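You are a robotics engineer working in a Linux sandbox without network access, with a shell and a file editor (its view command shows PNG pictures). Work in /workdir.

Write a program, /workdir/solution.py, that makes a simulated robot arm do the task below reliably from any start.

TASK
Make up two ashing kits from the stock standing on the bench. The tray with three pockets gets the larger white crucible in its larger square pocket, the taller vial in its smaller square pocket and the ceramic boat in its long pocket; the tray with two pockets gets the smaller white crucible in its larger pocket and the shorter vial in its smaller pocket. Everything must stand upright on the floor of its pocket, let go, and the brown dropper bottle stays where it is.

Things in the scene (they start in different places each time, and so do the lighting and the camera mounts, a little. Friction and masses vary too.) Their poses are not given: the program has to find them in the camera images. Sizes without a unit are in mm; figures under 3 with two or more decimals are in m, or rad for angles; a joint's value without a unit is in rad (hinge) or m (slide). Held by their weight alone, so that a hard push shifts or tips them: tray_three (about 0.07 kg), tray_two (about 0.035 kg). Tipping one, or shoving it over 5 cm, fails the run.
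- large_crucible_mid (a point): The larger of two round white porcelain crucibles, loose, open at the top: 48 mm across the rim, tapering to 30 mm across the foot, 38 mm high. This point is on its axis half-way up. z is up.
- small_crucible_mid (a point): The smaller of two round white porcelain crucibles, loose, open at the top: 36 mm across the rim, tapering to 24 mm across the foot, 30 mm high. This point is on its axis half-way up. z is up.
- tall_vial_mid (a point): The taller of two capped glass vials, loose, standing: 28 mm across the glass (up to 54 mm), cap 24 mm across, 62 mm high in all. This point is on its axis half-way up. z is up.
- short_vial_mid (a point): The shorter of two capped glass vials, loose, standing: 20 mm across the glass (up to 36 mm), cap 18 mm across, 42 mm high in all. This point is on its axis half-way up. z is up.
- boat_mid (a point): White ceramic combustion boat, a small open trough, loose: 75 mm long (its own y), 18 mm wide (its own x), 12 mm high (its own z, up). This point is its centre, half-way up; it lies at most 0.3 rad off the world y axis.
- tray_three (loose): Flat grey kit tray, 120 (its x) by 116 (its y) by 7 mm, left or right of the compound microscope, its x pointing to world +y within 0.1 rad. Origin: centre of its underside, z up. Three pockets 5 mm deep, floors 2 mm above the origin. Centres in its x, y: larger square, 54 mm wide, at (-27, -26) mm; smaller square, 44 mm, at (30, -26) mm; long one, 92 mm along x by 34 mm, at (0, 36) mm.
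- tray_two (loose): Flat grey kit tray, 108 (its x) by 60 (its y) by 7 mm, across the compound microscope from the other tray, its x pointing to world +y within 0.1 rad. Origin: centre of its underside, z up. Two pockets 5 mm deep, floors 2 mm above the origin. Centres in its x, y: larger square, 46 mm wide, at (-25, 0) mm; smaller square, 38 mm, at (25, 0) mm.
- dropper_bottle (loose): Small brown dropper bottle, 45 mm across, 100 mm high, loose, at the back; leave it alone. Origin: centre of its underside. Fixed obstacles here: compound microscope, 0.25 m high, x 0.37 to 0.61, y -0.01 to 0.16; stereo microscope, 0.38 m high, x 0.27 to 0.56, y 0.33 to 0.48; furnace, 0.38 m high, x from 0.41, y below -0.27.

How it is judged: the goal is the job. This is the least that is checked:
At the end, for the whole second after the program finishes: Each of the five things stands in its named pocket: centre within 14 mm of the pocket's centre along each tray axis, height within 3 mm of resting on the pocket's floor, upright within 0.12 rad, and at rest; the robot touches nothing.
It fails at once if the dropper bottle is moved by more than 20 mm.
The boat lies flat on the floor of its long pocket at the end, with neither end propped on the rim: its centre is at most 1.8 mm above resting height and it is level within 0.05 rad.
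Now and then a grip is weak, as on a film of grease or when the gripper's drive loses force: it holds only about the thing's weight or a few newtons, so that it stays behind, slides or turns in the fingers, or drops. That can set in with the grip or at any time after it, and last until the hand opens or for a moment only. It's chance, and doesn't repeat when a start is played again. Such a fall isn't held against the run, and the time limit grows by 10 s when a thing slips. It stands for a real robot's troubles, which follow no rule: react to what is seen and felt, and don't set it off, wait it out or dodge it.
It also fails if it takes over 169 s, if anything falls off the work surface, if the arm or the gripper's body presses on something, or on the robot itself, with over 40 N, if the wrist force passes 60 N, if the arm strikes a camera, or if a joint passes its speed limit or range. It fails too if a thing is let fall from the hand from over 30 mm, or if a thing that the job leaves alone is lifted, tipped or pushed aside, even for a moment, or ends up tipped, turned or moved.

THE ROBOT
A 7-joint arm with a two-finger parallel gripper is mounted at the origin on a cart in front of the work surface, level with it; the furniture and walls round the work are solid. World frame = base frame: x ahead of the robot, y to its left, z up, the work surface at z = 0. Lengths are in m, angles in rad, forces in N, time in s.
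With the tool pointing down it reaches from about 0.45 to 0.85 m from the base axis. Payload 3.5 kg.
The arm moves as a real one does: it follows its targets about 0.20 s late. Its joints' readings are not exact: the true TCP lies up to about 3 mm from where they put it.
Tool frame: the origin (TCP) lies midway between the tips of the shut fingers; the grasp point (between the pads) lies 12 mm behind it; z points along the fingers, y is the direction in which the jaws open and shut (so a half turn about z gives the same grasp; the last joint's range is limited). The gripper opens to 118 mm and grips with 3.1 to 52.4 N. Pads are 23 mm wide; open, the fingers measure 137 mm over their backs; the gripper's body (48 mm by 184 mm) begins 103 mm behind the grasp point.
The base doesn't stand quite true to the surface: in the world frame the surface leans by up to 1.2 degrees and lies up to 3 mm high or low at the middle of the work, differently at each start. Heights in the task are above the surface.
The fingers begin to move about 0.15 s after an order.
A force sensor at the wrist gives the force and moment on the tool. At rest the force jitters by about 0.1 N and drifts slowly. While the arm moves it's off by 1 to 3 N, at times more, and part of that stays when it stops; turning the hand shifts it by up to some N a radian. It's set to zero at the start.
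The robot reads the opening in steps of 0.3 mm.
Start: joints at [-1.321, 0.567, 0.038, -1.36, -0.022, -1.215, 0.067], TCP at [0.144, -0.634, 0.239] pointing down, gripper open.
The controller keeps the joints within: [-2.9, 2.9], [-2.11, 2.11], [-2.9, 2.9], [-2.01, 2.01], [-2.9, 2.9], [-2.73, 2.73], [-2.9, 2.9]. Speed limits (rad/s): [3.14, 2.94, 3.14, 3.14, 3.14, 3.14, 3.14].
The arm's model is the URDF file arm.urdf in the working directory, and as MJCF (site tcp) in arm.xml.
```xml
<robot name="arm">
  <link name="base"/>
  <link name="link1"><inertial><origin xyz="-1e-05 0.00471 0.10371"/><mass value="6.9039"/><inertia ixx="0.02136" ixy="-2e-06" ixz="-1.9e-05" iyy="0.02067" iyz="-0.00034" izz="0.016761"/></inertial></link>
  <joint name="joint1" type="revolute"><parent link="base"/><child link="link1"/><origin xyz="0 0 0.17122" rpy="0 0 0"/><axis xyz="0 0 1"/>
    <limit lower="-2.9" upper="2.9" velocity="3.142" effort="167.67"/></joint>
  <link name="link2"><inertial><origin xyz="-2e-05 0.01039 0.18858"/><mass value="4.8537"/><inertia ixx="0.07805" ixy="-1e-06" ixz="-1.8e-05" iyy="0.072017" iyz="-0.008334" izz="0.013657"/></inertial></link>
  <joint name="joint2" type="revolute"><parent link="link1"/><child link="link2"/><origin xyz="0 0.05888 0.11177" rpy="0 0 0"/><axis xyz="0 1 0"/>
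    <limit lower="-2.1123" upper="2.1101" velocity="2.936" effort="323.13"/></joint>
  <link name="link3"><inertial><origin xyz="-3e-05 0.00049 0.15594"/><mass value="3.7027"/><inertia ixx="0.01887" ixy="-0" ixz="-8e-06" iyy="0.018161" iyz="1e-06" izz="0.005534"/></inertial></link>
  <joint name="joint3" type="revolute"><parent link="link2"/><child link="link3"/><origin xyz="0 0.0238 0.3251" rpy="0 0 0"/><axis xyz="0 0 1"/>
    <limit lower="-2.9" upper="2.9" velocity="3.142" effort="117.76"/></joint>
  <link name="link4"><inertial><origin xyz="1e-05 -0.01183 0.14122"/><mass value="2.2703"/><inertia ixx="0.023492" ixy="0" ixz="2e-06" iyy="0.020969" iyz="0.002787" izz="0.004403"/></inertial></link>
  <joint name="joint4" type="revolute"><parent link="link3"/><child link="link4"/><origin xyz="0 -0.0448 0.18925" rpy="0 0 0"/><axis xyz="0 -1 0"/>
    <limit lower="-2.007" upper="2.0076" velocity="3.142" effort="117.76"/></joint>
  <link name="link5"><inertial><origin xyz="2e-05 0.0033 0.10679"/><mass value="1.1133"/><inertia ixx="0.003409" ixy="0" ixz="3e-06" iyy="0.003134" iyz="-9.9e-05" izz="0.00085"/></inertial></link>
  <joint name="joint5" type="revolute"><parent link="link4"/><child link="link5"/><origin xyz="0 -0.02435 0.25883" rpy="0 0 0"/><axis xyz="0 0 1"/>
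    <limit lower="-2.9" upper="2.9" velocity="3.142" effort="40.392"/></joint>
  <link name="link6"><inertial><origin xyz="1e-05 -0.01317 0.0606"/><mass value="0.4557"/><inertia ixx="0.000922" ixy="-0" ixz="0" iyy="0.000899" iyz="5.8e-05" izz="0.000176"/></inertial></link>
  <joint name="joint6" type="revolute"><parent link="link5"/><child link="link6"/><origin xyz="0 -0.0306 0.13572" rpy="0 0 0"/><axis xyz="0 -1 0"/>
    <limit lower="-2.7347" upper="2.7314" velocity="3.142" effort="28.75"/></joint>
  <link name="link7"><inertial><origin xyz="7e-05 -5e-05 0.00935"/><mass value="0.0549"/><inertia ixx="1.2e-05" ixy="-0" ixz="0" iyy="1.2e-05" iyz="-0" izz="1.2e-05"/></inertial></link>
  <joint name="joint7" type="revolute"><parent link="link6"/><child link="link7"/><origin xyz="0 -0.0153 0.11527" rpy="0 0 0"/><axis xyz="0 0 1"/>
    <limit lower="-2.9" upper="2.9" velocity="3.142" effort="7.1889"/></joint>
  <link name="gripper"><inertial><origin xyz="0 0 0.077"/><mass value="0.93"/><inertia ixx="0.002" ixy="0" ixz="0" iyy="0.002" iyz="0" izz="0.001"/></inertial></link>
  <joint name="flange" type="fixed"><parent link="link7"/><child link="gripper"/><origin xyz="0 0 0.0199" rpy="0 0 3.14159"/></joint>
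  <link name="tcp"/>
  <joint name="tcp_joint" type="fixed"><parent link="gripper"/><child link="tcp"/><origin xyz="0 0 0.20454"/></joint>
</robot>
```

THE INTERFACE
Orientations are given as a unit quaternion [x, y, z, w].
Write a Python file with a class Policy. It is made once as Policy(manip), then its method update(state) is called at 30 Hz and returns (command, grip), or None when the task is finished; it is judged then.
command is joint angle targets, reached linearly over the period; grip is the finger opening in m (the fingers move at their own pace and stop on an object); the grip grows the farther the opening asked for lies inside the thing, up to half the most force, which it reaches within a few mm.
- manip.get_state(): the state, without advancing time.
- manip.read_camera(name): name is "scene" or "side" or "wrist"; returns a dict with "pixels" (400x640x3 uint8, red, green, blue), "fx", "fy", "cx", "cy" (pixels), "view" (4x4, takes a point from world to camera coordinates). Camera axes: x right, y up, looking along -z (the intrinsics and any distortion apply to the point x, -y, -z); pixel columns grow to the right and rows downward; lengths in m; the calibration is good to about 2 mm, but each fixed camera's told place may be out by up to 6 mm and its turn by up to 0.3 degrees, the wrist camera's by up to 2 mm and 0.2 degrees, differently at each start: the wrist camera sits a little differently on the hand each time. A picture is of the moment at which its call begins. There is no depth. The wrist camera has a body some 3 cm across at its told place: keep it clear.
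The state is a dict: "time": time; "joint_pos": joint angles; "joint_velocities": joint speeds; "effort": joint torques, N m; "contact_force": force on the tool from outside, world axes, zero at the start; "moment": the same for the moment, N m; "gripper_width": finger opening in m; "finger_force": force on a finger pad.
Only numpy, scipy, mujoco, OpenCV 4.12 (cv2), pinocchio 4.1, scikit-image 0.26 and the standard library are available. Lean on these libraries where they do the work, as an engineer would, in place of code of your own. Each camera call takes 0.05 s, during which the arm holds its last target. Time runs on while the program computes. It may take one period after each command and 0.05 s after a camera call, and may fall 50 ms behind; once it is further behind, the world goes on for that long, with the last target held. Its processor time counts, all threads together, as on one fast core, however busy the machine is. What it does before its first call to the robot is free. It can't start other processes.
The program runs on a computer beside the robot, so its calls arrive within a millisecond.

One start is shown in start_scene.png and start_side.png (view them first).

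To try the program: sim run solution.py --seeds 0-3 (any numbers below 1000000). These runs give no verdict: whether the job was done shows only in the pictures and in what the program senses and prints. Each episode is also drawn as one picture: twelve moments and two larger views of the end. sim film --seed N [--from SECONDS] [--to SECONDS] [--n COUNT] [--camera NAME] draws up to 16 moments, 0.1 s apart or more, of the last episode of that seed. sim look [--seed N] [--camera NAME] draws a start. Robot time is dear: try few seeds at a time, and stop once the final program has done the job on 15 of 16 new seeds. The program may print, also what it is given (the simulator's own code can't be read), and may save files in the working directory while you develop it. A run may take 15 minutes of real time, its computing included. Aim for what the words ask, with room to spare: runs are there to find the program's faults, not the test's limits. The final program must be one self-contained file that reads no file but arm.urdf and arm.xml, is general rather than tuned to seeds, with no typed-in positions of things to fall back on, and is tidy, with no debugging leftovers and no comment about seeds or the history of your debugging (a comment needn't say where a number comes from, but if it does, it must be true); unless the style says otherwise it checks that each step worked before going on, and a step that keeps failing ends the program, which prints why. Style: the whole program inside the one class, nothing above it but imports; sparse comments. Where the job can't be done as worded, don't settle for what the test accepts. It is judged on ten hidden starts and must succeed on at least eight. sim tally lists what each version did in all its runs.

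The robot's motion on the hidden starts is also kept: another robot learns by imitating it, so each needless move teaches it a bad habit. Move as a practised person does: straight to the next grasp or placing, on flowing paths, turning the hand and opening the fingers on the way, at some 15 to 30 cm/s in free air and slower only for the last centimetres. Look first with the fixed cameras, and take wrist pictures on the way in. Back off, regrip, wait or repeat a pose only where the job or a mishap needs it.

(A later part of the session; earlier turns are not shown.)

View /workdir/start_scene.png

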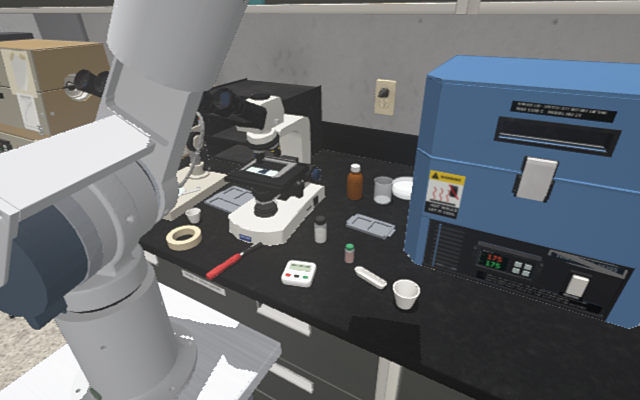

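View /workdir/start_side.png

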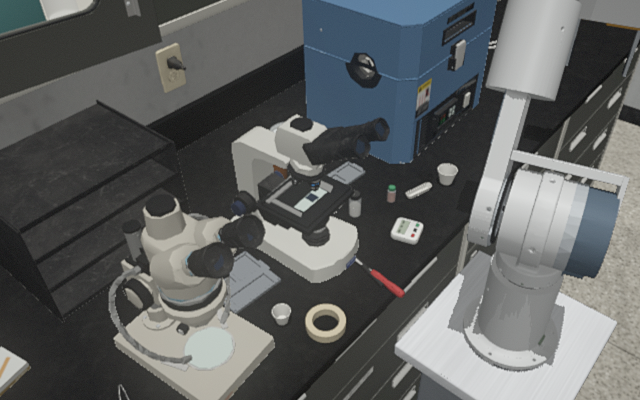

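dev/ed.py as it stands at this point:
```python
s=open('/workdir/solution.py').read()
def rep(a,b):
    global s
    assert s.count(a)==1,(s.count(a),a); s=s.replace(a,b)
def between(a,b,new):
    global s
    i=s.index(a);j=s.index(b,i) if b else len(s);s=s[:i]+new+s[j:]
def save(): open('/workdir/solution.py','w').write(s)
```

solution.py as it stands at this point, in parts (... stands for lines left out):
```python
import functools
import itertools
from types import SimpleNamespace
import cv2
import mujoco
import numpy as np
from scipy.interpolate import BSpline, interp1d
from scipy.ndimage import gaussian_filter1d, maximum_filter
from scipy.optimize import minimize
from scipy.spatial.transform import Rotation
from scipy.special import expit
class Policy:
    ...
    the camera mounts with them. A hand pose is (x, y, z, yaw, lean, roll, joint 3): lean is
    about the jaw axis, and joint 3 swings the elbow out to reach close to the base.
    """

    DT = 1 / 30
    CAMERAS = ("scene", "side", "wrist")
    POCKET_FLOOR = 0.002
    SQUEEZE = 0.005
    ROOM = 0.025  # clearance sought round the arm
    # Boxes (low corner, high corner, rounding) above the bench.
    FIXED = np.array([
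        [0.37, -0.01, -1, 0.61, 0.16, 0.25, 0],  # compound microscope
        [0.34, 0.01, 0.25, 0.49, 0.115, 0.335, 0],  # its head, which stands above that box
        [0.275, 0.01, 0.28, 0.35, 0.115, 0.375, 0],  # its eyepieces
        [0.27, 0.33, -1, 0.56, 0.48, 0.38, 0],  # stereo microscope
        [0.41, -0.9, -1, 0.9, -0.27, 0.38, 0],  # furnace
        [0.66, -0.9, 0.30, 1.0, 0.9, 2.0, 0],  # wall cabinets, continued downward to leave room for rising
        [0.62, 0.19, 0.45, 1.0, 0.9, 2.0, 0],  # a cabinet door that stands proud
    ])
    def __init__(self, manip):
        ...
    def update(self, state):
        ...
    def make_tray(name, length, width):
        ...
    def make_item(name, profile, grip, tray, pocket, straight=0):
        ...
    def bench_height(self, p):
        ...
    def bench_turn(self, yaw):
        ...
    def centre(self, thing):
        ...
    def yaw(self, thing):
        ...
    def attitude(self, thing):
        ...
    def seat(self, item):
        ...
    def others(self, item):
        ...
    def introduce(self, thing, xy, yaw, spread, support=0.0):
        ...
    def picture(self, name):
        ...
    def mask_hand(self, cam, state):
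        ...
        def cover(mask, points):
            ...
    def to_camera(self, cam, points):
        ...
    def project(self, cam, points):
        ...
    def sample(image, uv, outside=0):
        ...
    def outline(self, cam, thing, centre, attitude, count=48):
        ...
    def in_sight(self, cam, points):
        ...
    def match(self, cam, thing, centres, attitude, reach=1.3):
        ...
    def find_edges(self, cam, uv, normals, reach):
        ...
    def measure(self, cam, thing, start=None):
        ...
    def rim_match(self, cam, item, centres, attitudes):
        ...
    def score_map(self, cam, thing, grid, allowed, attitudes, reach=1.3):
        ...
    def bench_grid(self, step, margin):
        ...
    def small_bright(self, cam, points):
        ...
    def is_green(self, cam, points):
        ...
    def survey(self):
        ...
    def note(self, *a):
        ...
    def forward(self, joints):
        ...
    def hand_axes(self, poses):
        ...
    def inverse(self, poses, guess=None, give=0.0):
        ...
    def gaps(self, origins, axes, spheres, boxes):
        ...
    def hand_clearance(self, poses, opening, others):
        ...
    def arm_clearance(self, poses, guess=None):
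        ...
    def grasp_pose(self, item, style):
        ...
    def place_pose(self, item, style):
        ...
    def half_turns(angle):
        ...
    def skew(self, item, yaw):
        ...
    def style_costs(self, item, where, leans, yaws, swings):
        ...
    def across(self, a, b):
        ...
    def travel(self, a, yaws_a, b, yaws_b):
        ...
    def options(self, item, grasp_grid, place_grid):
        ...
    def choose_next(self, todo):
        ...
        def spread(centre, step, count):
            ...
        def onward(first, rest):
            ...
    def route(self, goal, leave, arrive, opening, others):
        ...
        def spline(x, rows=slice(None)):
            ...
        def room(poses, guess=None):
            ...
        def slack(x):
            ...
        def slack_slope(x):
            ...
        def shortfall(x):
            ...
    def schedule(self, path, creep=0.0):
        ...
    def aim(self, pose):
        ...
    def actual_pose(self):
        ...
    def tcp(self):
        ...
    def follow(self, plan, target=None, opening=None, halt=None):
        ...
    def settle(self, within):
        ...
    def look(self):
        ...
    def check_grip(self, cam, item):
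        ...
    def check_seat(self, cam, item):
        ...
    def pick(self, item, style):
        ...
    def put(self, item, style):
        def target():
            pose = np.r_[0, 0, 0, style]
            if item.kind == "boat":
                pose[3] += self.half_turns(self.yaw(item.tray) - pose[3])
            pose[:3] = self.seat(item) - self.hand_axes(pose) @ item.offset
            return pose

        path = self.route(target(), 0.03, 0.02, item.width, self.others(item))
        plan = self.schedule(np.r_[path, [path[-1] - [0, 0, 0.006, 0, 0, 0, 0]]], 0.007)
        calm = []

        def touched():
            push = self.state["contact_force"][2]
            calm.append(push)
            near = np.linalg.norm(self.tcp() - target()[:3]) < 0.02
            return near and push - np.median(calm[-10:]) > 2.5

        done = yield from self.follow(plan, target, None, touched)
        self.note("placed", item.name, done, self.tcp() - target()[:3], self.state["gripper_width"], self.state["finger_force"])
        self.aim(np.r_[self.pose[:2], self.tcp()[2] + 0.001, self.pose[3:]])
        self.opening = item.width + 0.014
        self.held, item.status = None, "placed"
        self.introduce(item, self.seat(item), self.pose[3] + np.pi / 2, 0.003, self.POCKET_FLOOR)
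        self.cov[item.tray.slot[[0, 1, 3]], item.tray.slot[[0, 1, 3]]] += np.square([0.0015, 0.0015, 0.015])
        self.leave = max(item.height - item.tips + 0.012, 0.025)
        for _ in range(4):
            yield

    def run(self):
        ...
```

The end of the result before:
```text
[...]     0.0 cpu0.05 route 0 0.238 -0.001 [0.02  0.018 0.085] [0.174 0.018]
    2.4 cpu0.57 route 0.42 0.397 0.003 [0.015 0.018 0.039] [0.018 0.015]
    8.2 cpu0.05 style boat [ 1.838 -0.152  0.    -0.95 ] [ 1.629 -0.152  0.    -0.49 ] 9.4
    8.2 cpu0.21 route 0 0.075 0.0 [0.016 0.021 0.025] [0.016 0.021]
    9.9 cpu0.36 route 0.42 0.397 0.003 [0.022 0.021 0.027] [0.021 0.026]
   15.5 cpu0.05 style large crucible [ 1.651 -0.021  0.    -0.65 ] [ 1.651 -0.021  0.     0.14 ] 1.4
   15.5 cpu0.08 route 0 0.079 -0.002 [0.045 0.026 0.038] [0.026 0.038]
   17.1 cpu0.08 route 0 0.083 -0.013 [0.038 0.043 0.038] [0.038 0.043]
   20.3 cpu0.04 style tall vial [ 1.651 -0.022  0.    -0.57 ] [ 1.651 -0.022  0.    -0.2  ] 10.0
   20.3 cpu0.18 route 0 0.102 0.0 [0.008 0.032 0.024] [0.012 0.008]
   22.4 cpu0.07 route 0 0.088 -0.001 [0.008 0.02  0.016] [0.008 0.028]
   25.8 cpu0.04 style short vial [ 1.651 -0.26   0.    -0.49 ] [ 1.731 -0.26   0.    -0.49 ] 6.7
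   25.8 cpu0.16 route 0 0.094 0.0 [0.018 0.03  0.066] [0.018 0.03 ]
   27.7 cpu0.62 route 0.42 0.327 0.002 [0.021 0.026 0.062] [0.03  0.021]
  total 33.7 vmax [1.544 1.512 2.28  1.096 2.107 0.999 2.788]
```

```bash
cd /workdir; cat > dev/e1.py <<'E'
from ed import *
rep('''            push = self.state["contact_force"][2]
''','''            if self.state["finger_force"] < 0.5 and self.state["gripper_width"] < self.opening + 0.001:
                return True
            push = self.state["contact_force"][2]
''')
rep('''        self.aim(np.r_[self.pose[:2], self.tcp()[2] + 0.001,''','''        if self.state["finger_force"] < 0.5:
            self.held = None
            for k in range(4):
                for name in self.CAMERAS:
                    self.picture(name)
                for _ in range(10):
                    yield
            raise RuntimeError("dropped " + item.name)
        self.aim(np.r_[self.pose[:2], self.tcp()[2] + 0.001,''')
rep("SQUEEZE = 0.005","SQUEEZE = 0.010")
save()
E
python3 dev/e1.py; cat > dev/sum.py <<'E'
import sys,pickle,re,numpy as np
for k in sys.argv[1:]:
    print('==',k)
    L=open(f'data/run_{k}.txt').read().replace('np.','').split('\n')
    try: log,pics=pickle.load(open(f'data/run_{k}.pkl','rb'))
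    except Exception: log=[]
    t=np.array([l[0]['time'] for l in log]);F=np.array([l[0]['contact_force'] for l in log]);ff=np.array([l[0]['finger_force'] for l in log]);w=np.array([l[0]['gripper_width'] for l in log])
    g=[];t0=0
    for l in L:
        p=l.split()
        if len(p)<2: continue
        if p[1]=='gripped':t0=float(p[0]);g=[]
        if p[1]=='grip':g.append(f'{p[2]}/{p[3]}' + (f'({p[4]},{p[5]})' if float(p[3])-float(p[2])>.2 else ''))
        if p[1]=='placed':
            t1=float(p[0]);ex=''
            if len(log):
                m=(t>t0+.2)&(t<t1);ex=f'| F {np.linalg.norm(F[(t>t1-.3)&(t<t1+.5)],axis=1).max():.0f} pickF {np.linalg.norm(F[(t>t0-.5)&(t<t0+.3)],axis=1).max():.0f}'+(f' minff {ff[m].min():.1f} dw {np.ptp(w[m])*1e3:.1f}' if m.any() else '')
            print(l[:l.index(']')+1],ex,' '.join(g))
        if p[1]=='event':print(l)
    S={}
    for l in L:
        m=re.match(r'\s*\S+ seat ([a-z ]+) (\S+) \[\s*(\S+)\s+(\S+)\s*\]',l)
        if m:S.setdefault(m[1],[]).append([float(m[2]),float(m[3])*1e3,float(m[4])*1e3])
    print('   seats',' '.join(f'{n}: n{len(v)} first{v[0][0]} min{min(x[0] for x in v)} {np.median(v,0)[1:]}' for n,v in S.items()))
E
cat > dev/go.sh <<'E'
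cd /workdir; cat solution.py dev/tail.py $2 > dev/logged.py; sim run dev/logged.py --seeds $1 > dev/out.txt; grep -v 'printed:' dev/out.txt | sed "s/(forces smoothed.*limit)//"; python3 dev/sum.py $(grep -o 'key [0-9]*' dev/out.txt | cut -c5-)
E
bash dev/go.sh 2-7
```

```text
seed 2: ran (34.76 s, 0.89 s of it while the program computed)
  peaks : {'wrist_N': 16.07, 'joint_speed': 0.55}
    key 55990
seed 3: ran (33.02 s, 1.4 s of it while the program computed)
  peaks : {'wrist_N': 28.22, 'joint_speed': 0.55}
    key 83028
seed 4: ran (36.85 s, 1.43 s of it while the program computed)
  peaks : {'wrist_N': 33.03, 'joint_speed': 0.56}
    key 84723
seed 5: ran (33.61 s, 1.21 s of it while the program computed)
  peaks : {'wrist_N': 16.45, 'joint_speed': 0.55}
    key 64822
seed 6: ran (21.75 s, 0.75 s of it while the program computed)
  peaks : {'wrist_N': 13.92, 'joint_speed': 0.55}
    Stopped: dropped boat
    key 68458
seed 7: ran (34.03 s, 0.97 s of it while the program computed)
  peaks : {'wrist_N': 16.45, 'joint_speed': 0.55}
    key 85060
seed 2 drawn, picture: /workdir/pics/film_25_2.png
seed 3 drawn, picture: /workdir/pics/film_25_3.png
seed 4 drawn, picture: /workdir/pics/film_25_4.png
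seed 5 drawn, picture: /workdir/pics/film_25_5.png
seed 6 drawn, picture: /workdir/pics/film_25_6.png
seed 7 drawn, picture: /workdir/pics/film_25_7.png
6 run
== 55990
  6.83 placed tall vial False [ 0.0002 -0.     -0.0032] | F 12 pickF 7 minff 26.2 dw 0.0 0.93/0.94 0.96/0.96 0.87/0.87 0.96/0.96
 11.29 placed boat False [-0.     -0.0001  0.0008] | F 17 pickF 5 minff 26.2 dw 0.0 1.0/1.0 0.92/0.92
 17.73 placed small crucible False [0.     0.0001 0.0005] | F 9 pickF 7 minff 26.2 dw 0.0 1.0/1.0 0.93/0.93 0.9/0.9 1.0/1.0 0.65/0.67 0.99/0.99 0.83/0.84 0.98/0.98
 24.52 placed large crucible False [-0.0003 -0.0001  0.0023] | F 14 pickF 7 minff 26.2 dw 0.0 1.0/1.0 0.7/0.72 0.87/0.87 0.96/0.96 0.86/0.92 1.0/1.0 0.66/0.66 0.64/0.64
 32.16 placed short vial False [-0.     -0.0001 -0.0006] | F 11 pickF 3 minff 26.2 dw 0.0 1.0/1.0 0.99/1.0 0.99/1.0 0.97/0.99 0.97/0.97 0.96/0.98 0.95/0.98 0.9/0.98
   seats tall vial: n8 first0.94 min0.85 [-1.  0.] boat: n4 first0.86 min0.43 [ 0.  -0.5] small crucible: n4 first0.97 min0.44 [0.5 0. ] large crucible: n3 first0.83 min0.83 [0. 0.] short vial: n1 first0.91 min0.91 [-1. -1.]
== 83028
  7.92 placed large crucible False [ 0.0002 -0.0001  0.0027] | F 15 pickF 6 minff 26.2 dw 0.0 1.0/1.0 0.91/0.93 0.89/0.89 0.96/0.96 0.68/0.7 0.4/0.43 0.62/0.63 0.99/0.99
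 14.53 placed short vial False [-0.     -0.0001  0.0001] | F 11 pickF 3 minff 26.2 dw 0.0 0.99/1.0 1.0/1.0
 18.48 placed small crucible False [-0.0019 -0.001   0.0064] | F 24 pickF 2 minff 3.1 dw 1.6 1.0/1.0 0.99/0.99
 25.67 placed boat False [ 0.0002 -0.0003  0.0034] | F 29 pickF 3 minff 25.2 dw 0.0 0.23/0.72(-0.002,0.42) 0.06/0.44(-0.004,0.18) 0.12/0.73(-0.002,0.42) 0.13/0.69(-0.002,0.42) 0.09/0.67(-0.002,0.48) 0.11/0.61(-0.004,0.3) 0.16/0.52(-0.002,0.48) 0.11/0.63(-0.002,0.48)
 30.42 placed tall vial False [0.     0.0002 0.0005] | F 11 pickF 2 minff 26.2 dw 0.0 0.92/0.92 0.99/0.99 0.96/0.96
   seats large crucible: n4 first0.98 min0.85 [ 1. -1.] short vial: n4 first0.96 min0.96 [-1. -1.] small crucible: n3 first0.83 min0.68 [ 4. -1.] boat: n5 first0.43 min0.3 [ 0. -1.] tall vial: n1 first0.98 min0.98 [0. 1.]
== 84723
  6.47 placed large crucible False [-0.     -0.0003  0.0008] | F 9 pickF 8 minff 26.2 dw 0.0 0.99/0.99 1.0/1.0 1.0/1.0 0.96/0.96 0.97/0.97
 13.17 placed small crucible False [ 0.0002 -0.0006  0.0016] | F 15 pickF 5 minff 26.2 dw 0.0 1.0/1.0 0.67/0.67 0.89/0.91 0.82/0.85 0.35/0.47 0.87/0.87 0.44/0.58 1.0/1.0
 19.85 placed boat False [-0.0002  0.0004  0.005 ] | F 34 pickF 7 minff 22.5 dw 0.3 -0.07/0.7(-0.004,0.48) -0.06/0.72(-0.002,0.48) 0.06/0.67(0.0,0.48) -0.12/0.57(0.0,0.48) 0.1/0.45(-0.004,0.48) 0.06/0.61(-0.004,0.48) 0.07/0.54(0.018,-0.3) 0.0/0.56(-0.002,0.48)
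 24.68 placed tall vial False [ 0.0016 -0.0004  0.0004] | F 11 pickF 6 minff 26.2 dw 0.0 0.57/0.74 0.53/0.7 0.76/0.89
 34.25 placed short vial False [-0.0001  0.0003 -0.002 ] | F 9 pickF 7 minff 26.2 dw 0.0 1.0/1.0 1.0/1.0 0.92/0.97 0.97/1.0 0.98/0.98 0.93/0.96 0.94/0.97 0.93/0.98
   seats large crucible: n16 first0.85 min0.72 [-1.  1.] small crucible: n5 first0.92 min0.92 [-1.  0.] boat: n13 first0.42 min0.42 [1. 2.] tall vial: n5 first0.91 min0.71 [0. 1.] short vial: n1 first0.92 min0.92 [-2.  0.]
== 64822
  6.60 placed short vial False [-0.     -0.     -0.0015] | F 12 pickF 6 minff 26.2 dw 0.0 1.0/1.0 0.99/1.0 0.98/0.98 1.0/1.0
 11.73 placed small crucible False [-0.0004 -0.0001  0.0019] | F 13 pickF 7 minff 26.2 dw 0.0 1.0/1.0 1.0/1.0 0.86/0.88 0.85/0.85
 18.43 placed boat False [ 0.0003 -0.0001  0.0018] | F 18 pickF 7 minff 26.2 dw 0.0 1.0/1.0 1.0/1.0 1.0/1.0 0.93/0.95 0.89/0.91 0.64/0.64 0.77/0.77 0.91/0.91
 22.50 placed large crucible False [-0.0004 -0.0002  0.0023] | F 10 pickF 6 minff 26.2 dw 0.0 1.0/1.0 0.89/0.9 0.99/0.99
 31.01 placed tall vial False [-0.0001  0.0005  0.0002] | F 12 pickF 8 minff 26.2 dw 0.0 0.96/0.96 0.9/0.94 0.9/0.95 0.89/0.95 0.99/1.0 0.99/0.99 0.92/0.96 0.99/0.99
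   seats short vial: n11 first0.94 min0.91 [-2.  0.] small crucible: n5 first0.67 min0.66 [ 0. -1.] boat: n10 first0.85 min0.51 [0. 0.] large crucible: n3 first0.69 min0.33 [ 0. -1.] tall vial: n1 first0.99 min0.99 [0. 1.]
== 68458
  7.90 placed small crucible False [0.0002 0.     0.0023] | F 16 pickF 6 minff 26.2 dw 0.0 1.0/1.0 1.0/1.0 1.0/1.0 0.97/0.97 0.76/0.76 0.9/0.9 0.41/0.46 0.99/0.99
 15.21 placed tall vial False [ 0.0004 -0.0001 -0.0017] | F 10 pickF 5 minff 26.2 dw 0.0 0.83/0.83 0.97/0.97 0.91/0.91 0.83/0.86 0.95/0.95 0.94/0.94 0.94/0.94 0.94/0.94
 18.37 placed boat False [-0.0862  0.075   0.0214] | F 2 pickF 3 minff 0.0 dw 9.3 
   seats small crucible: n5 first0.98 min0.84 [ 1. -1.] tall vial: n4 first0.96 min0.83 [-1. -1.]
== 85060
  8.19 placed short vial False [0.0001 0.0001 0.0002] | F 13 pickF 7 minff 26.2 dw 0.0 0.98/1.0 0.96/1.0 0.97/1.0 0.96/1.0 0.95/0.99 0.97/0.99 0.95/0.97 0.93/0.95
 15.38 placed tall vial False [ 0.0001 -0.0002 -0.0008] | F 11 pickF 6 minff 26.2 dw 0.0 0.9/0.9 0.99/0.99 0.92/0.92 0.99/0.99 0.84/0.86 0.85/0.88 0.75/0.78 0.9/0.94
 20.04 placed boat False [-0.0005 -0.0001  0.0022] | F 17 pickF 4 minff 26.2 dw 0.0 1.0/1.0 1.0/1.0
 24.76 placed large crucible False [-0.0006 -0.0003  0.0025] | F 13 pickF 3 minff 26.2 dw 0.0 0.98/0.98 0.97/0.97 0.89/0.89
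 31.50 placed small crucible False [ 0.0006 -0.0012  0.0022] | F 17 pickF 5 minff 26.2 dw 0.0 1.0/1.0 0.36/0.54 0.73/0.79 1.0/1.0 0.21/0.22 0.39/0.39 0.37/0.64(-0.002,-0.36) 0.94/0.97
   seats short vial: n7 first0.93 min0.93 [-1.  0.] tall vial: n11 first0.9 min0.75 [-1.  0.] boat: n6 first0.94 min0.77 [-1.  1.] large crucible: n5 first0.92 min0.92 [-1. -1.] small crucible: n1 first0.75 min0.75 [ 0. -1.]
```

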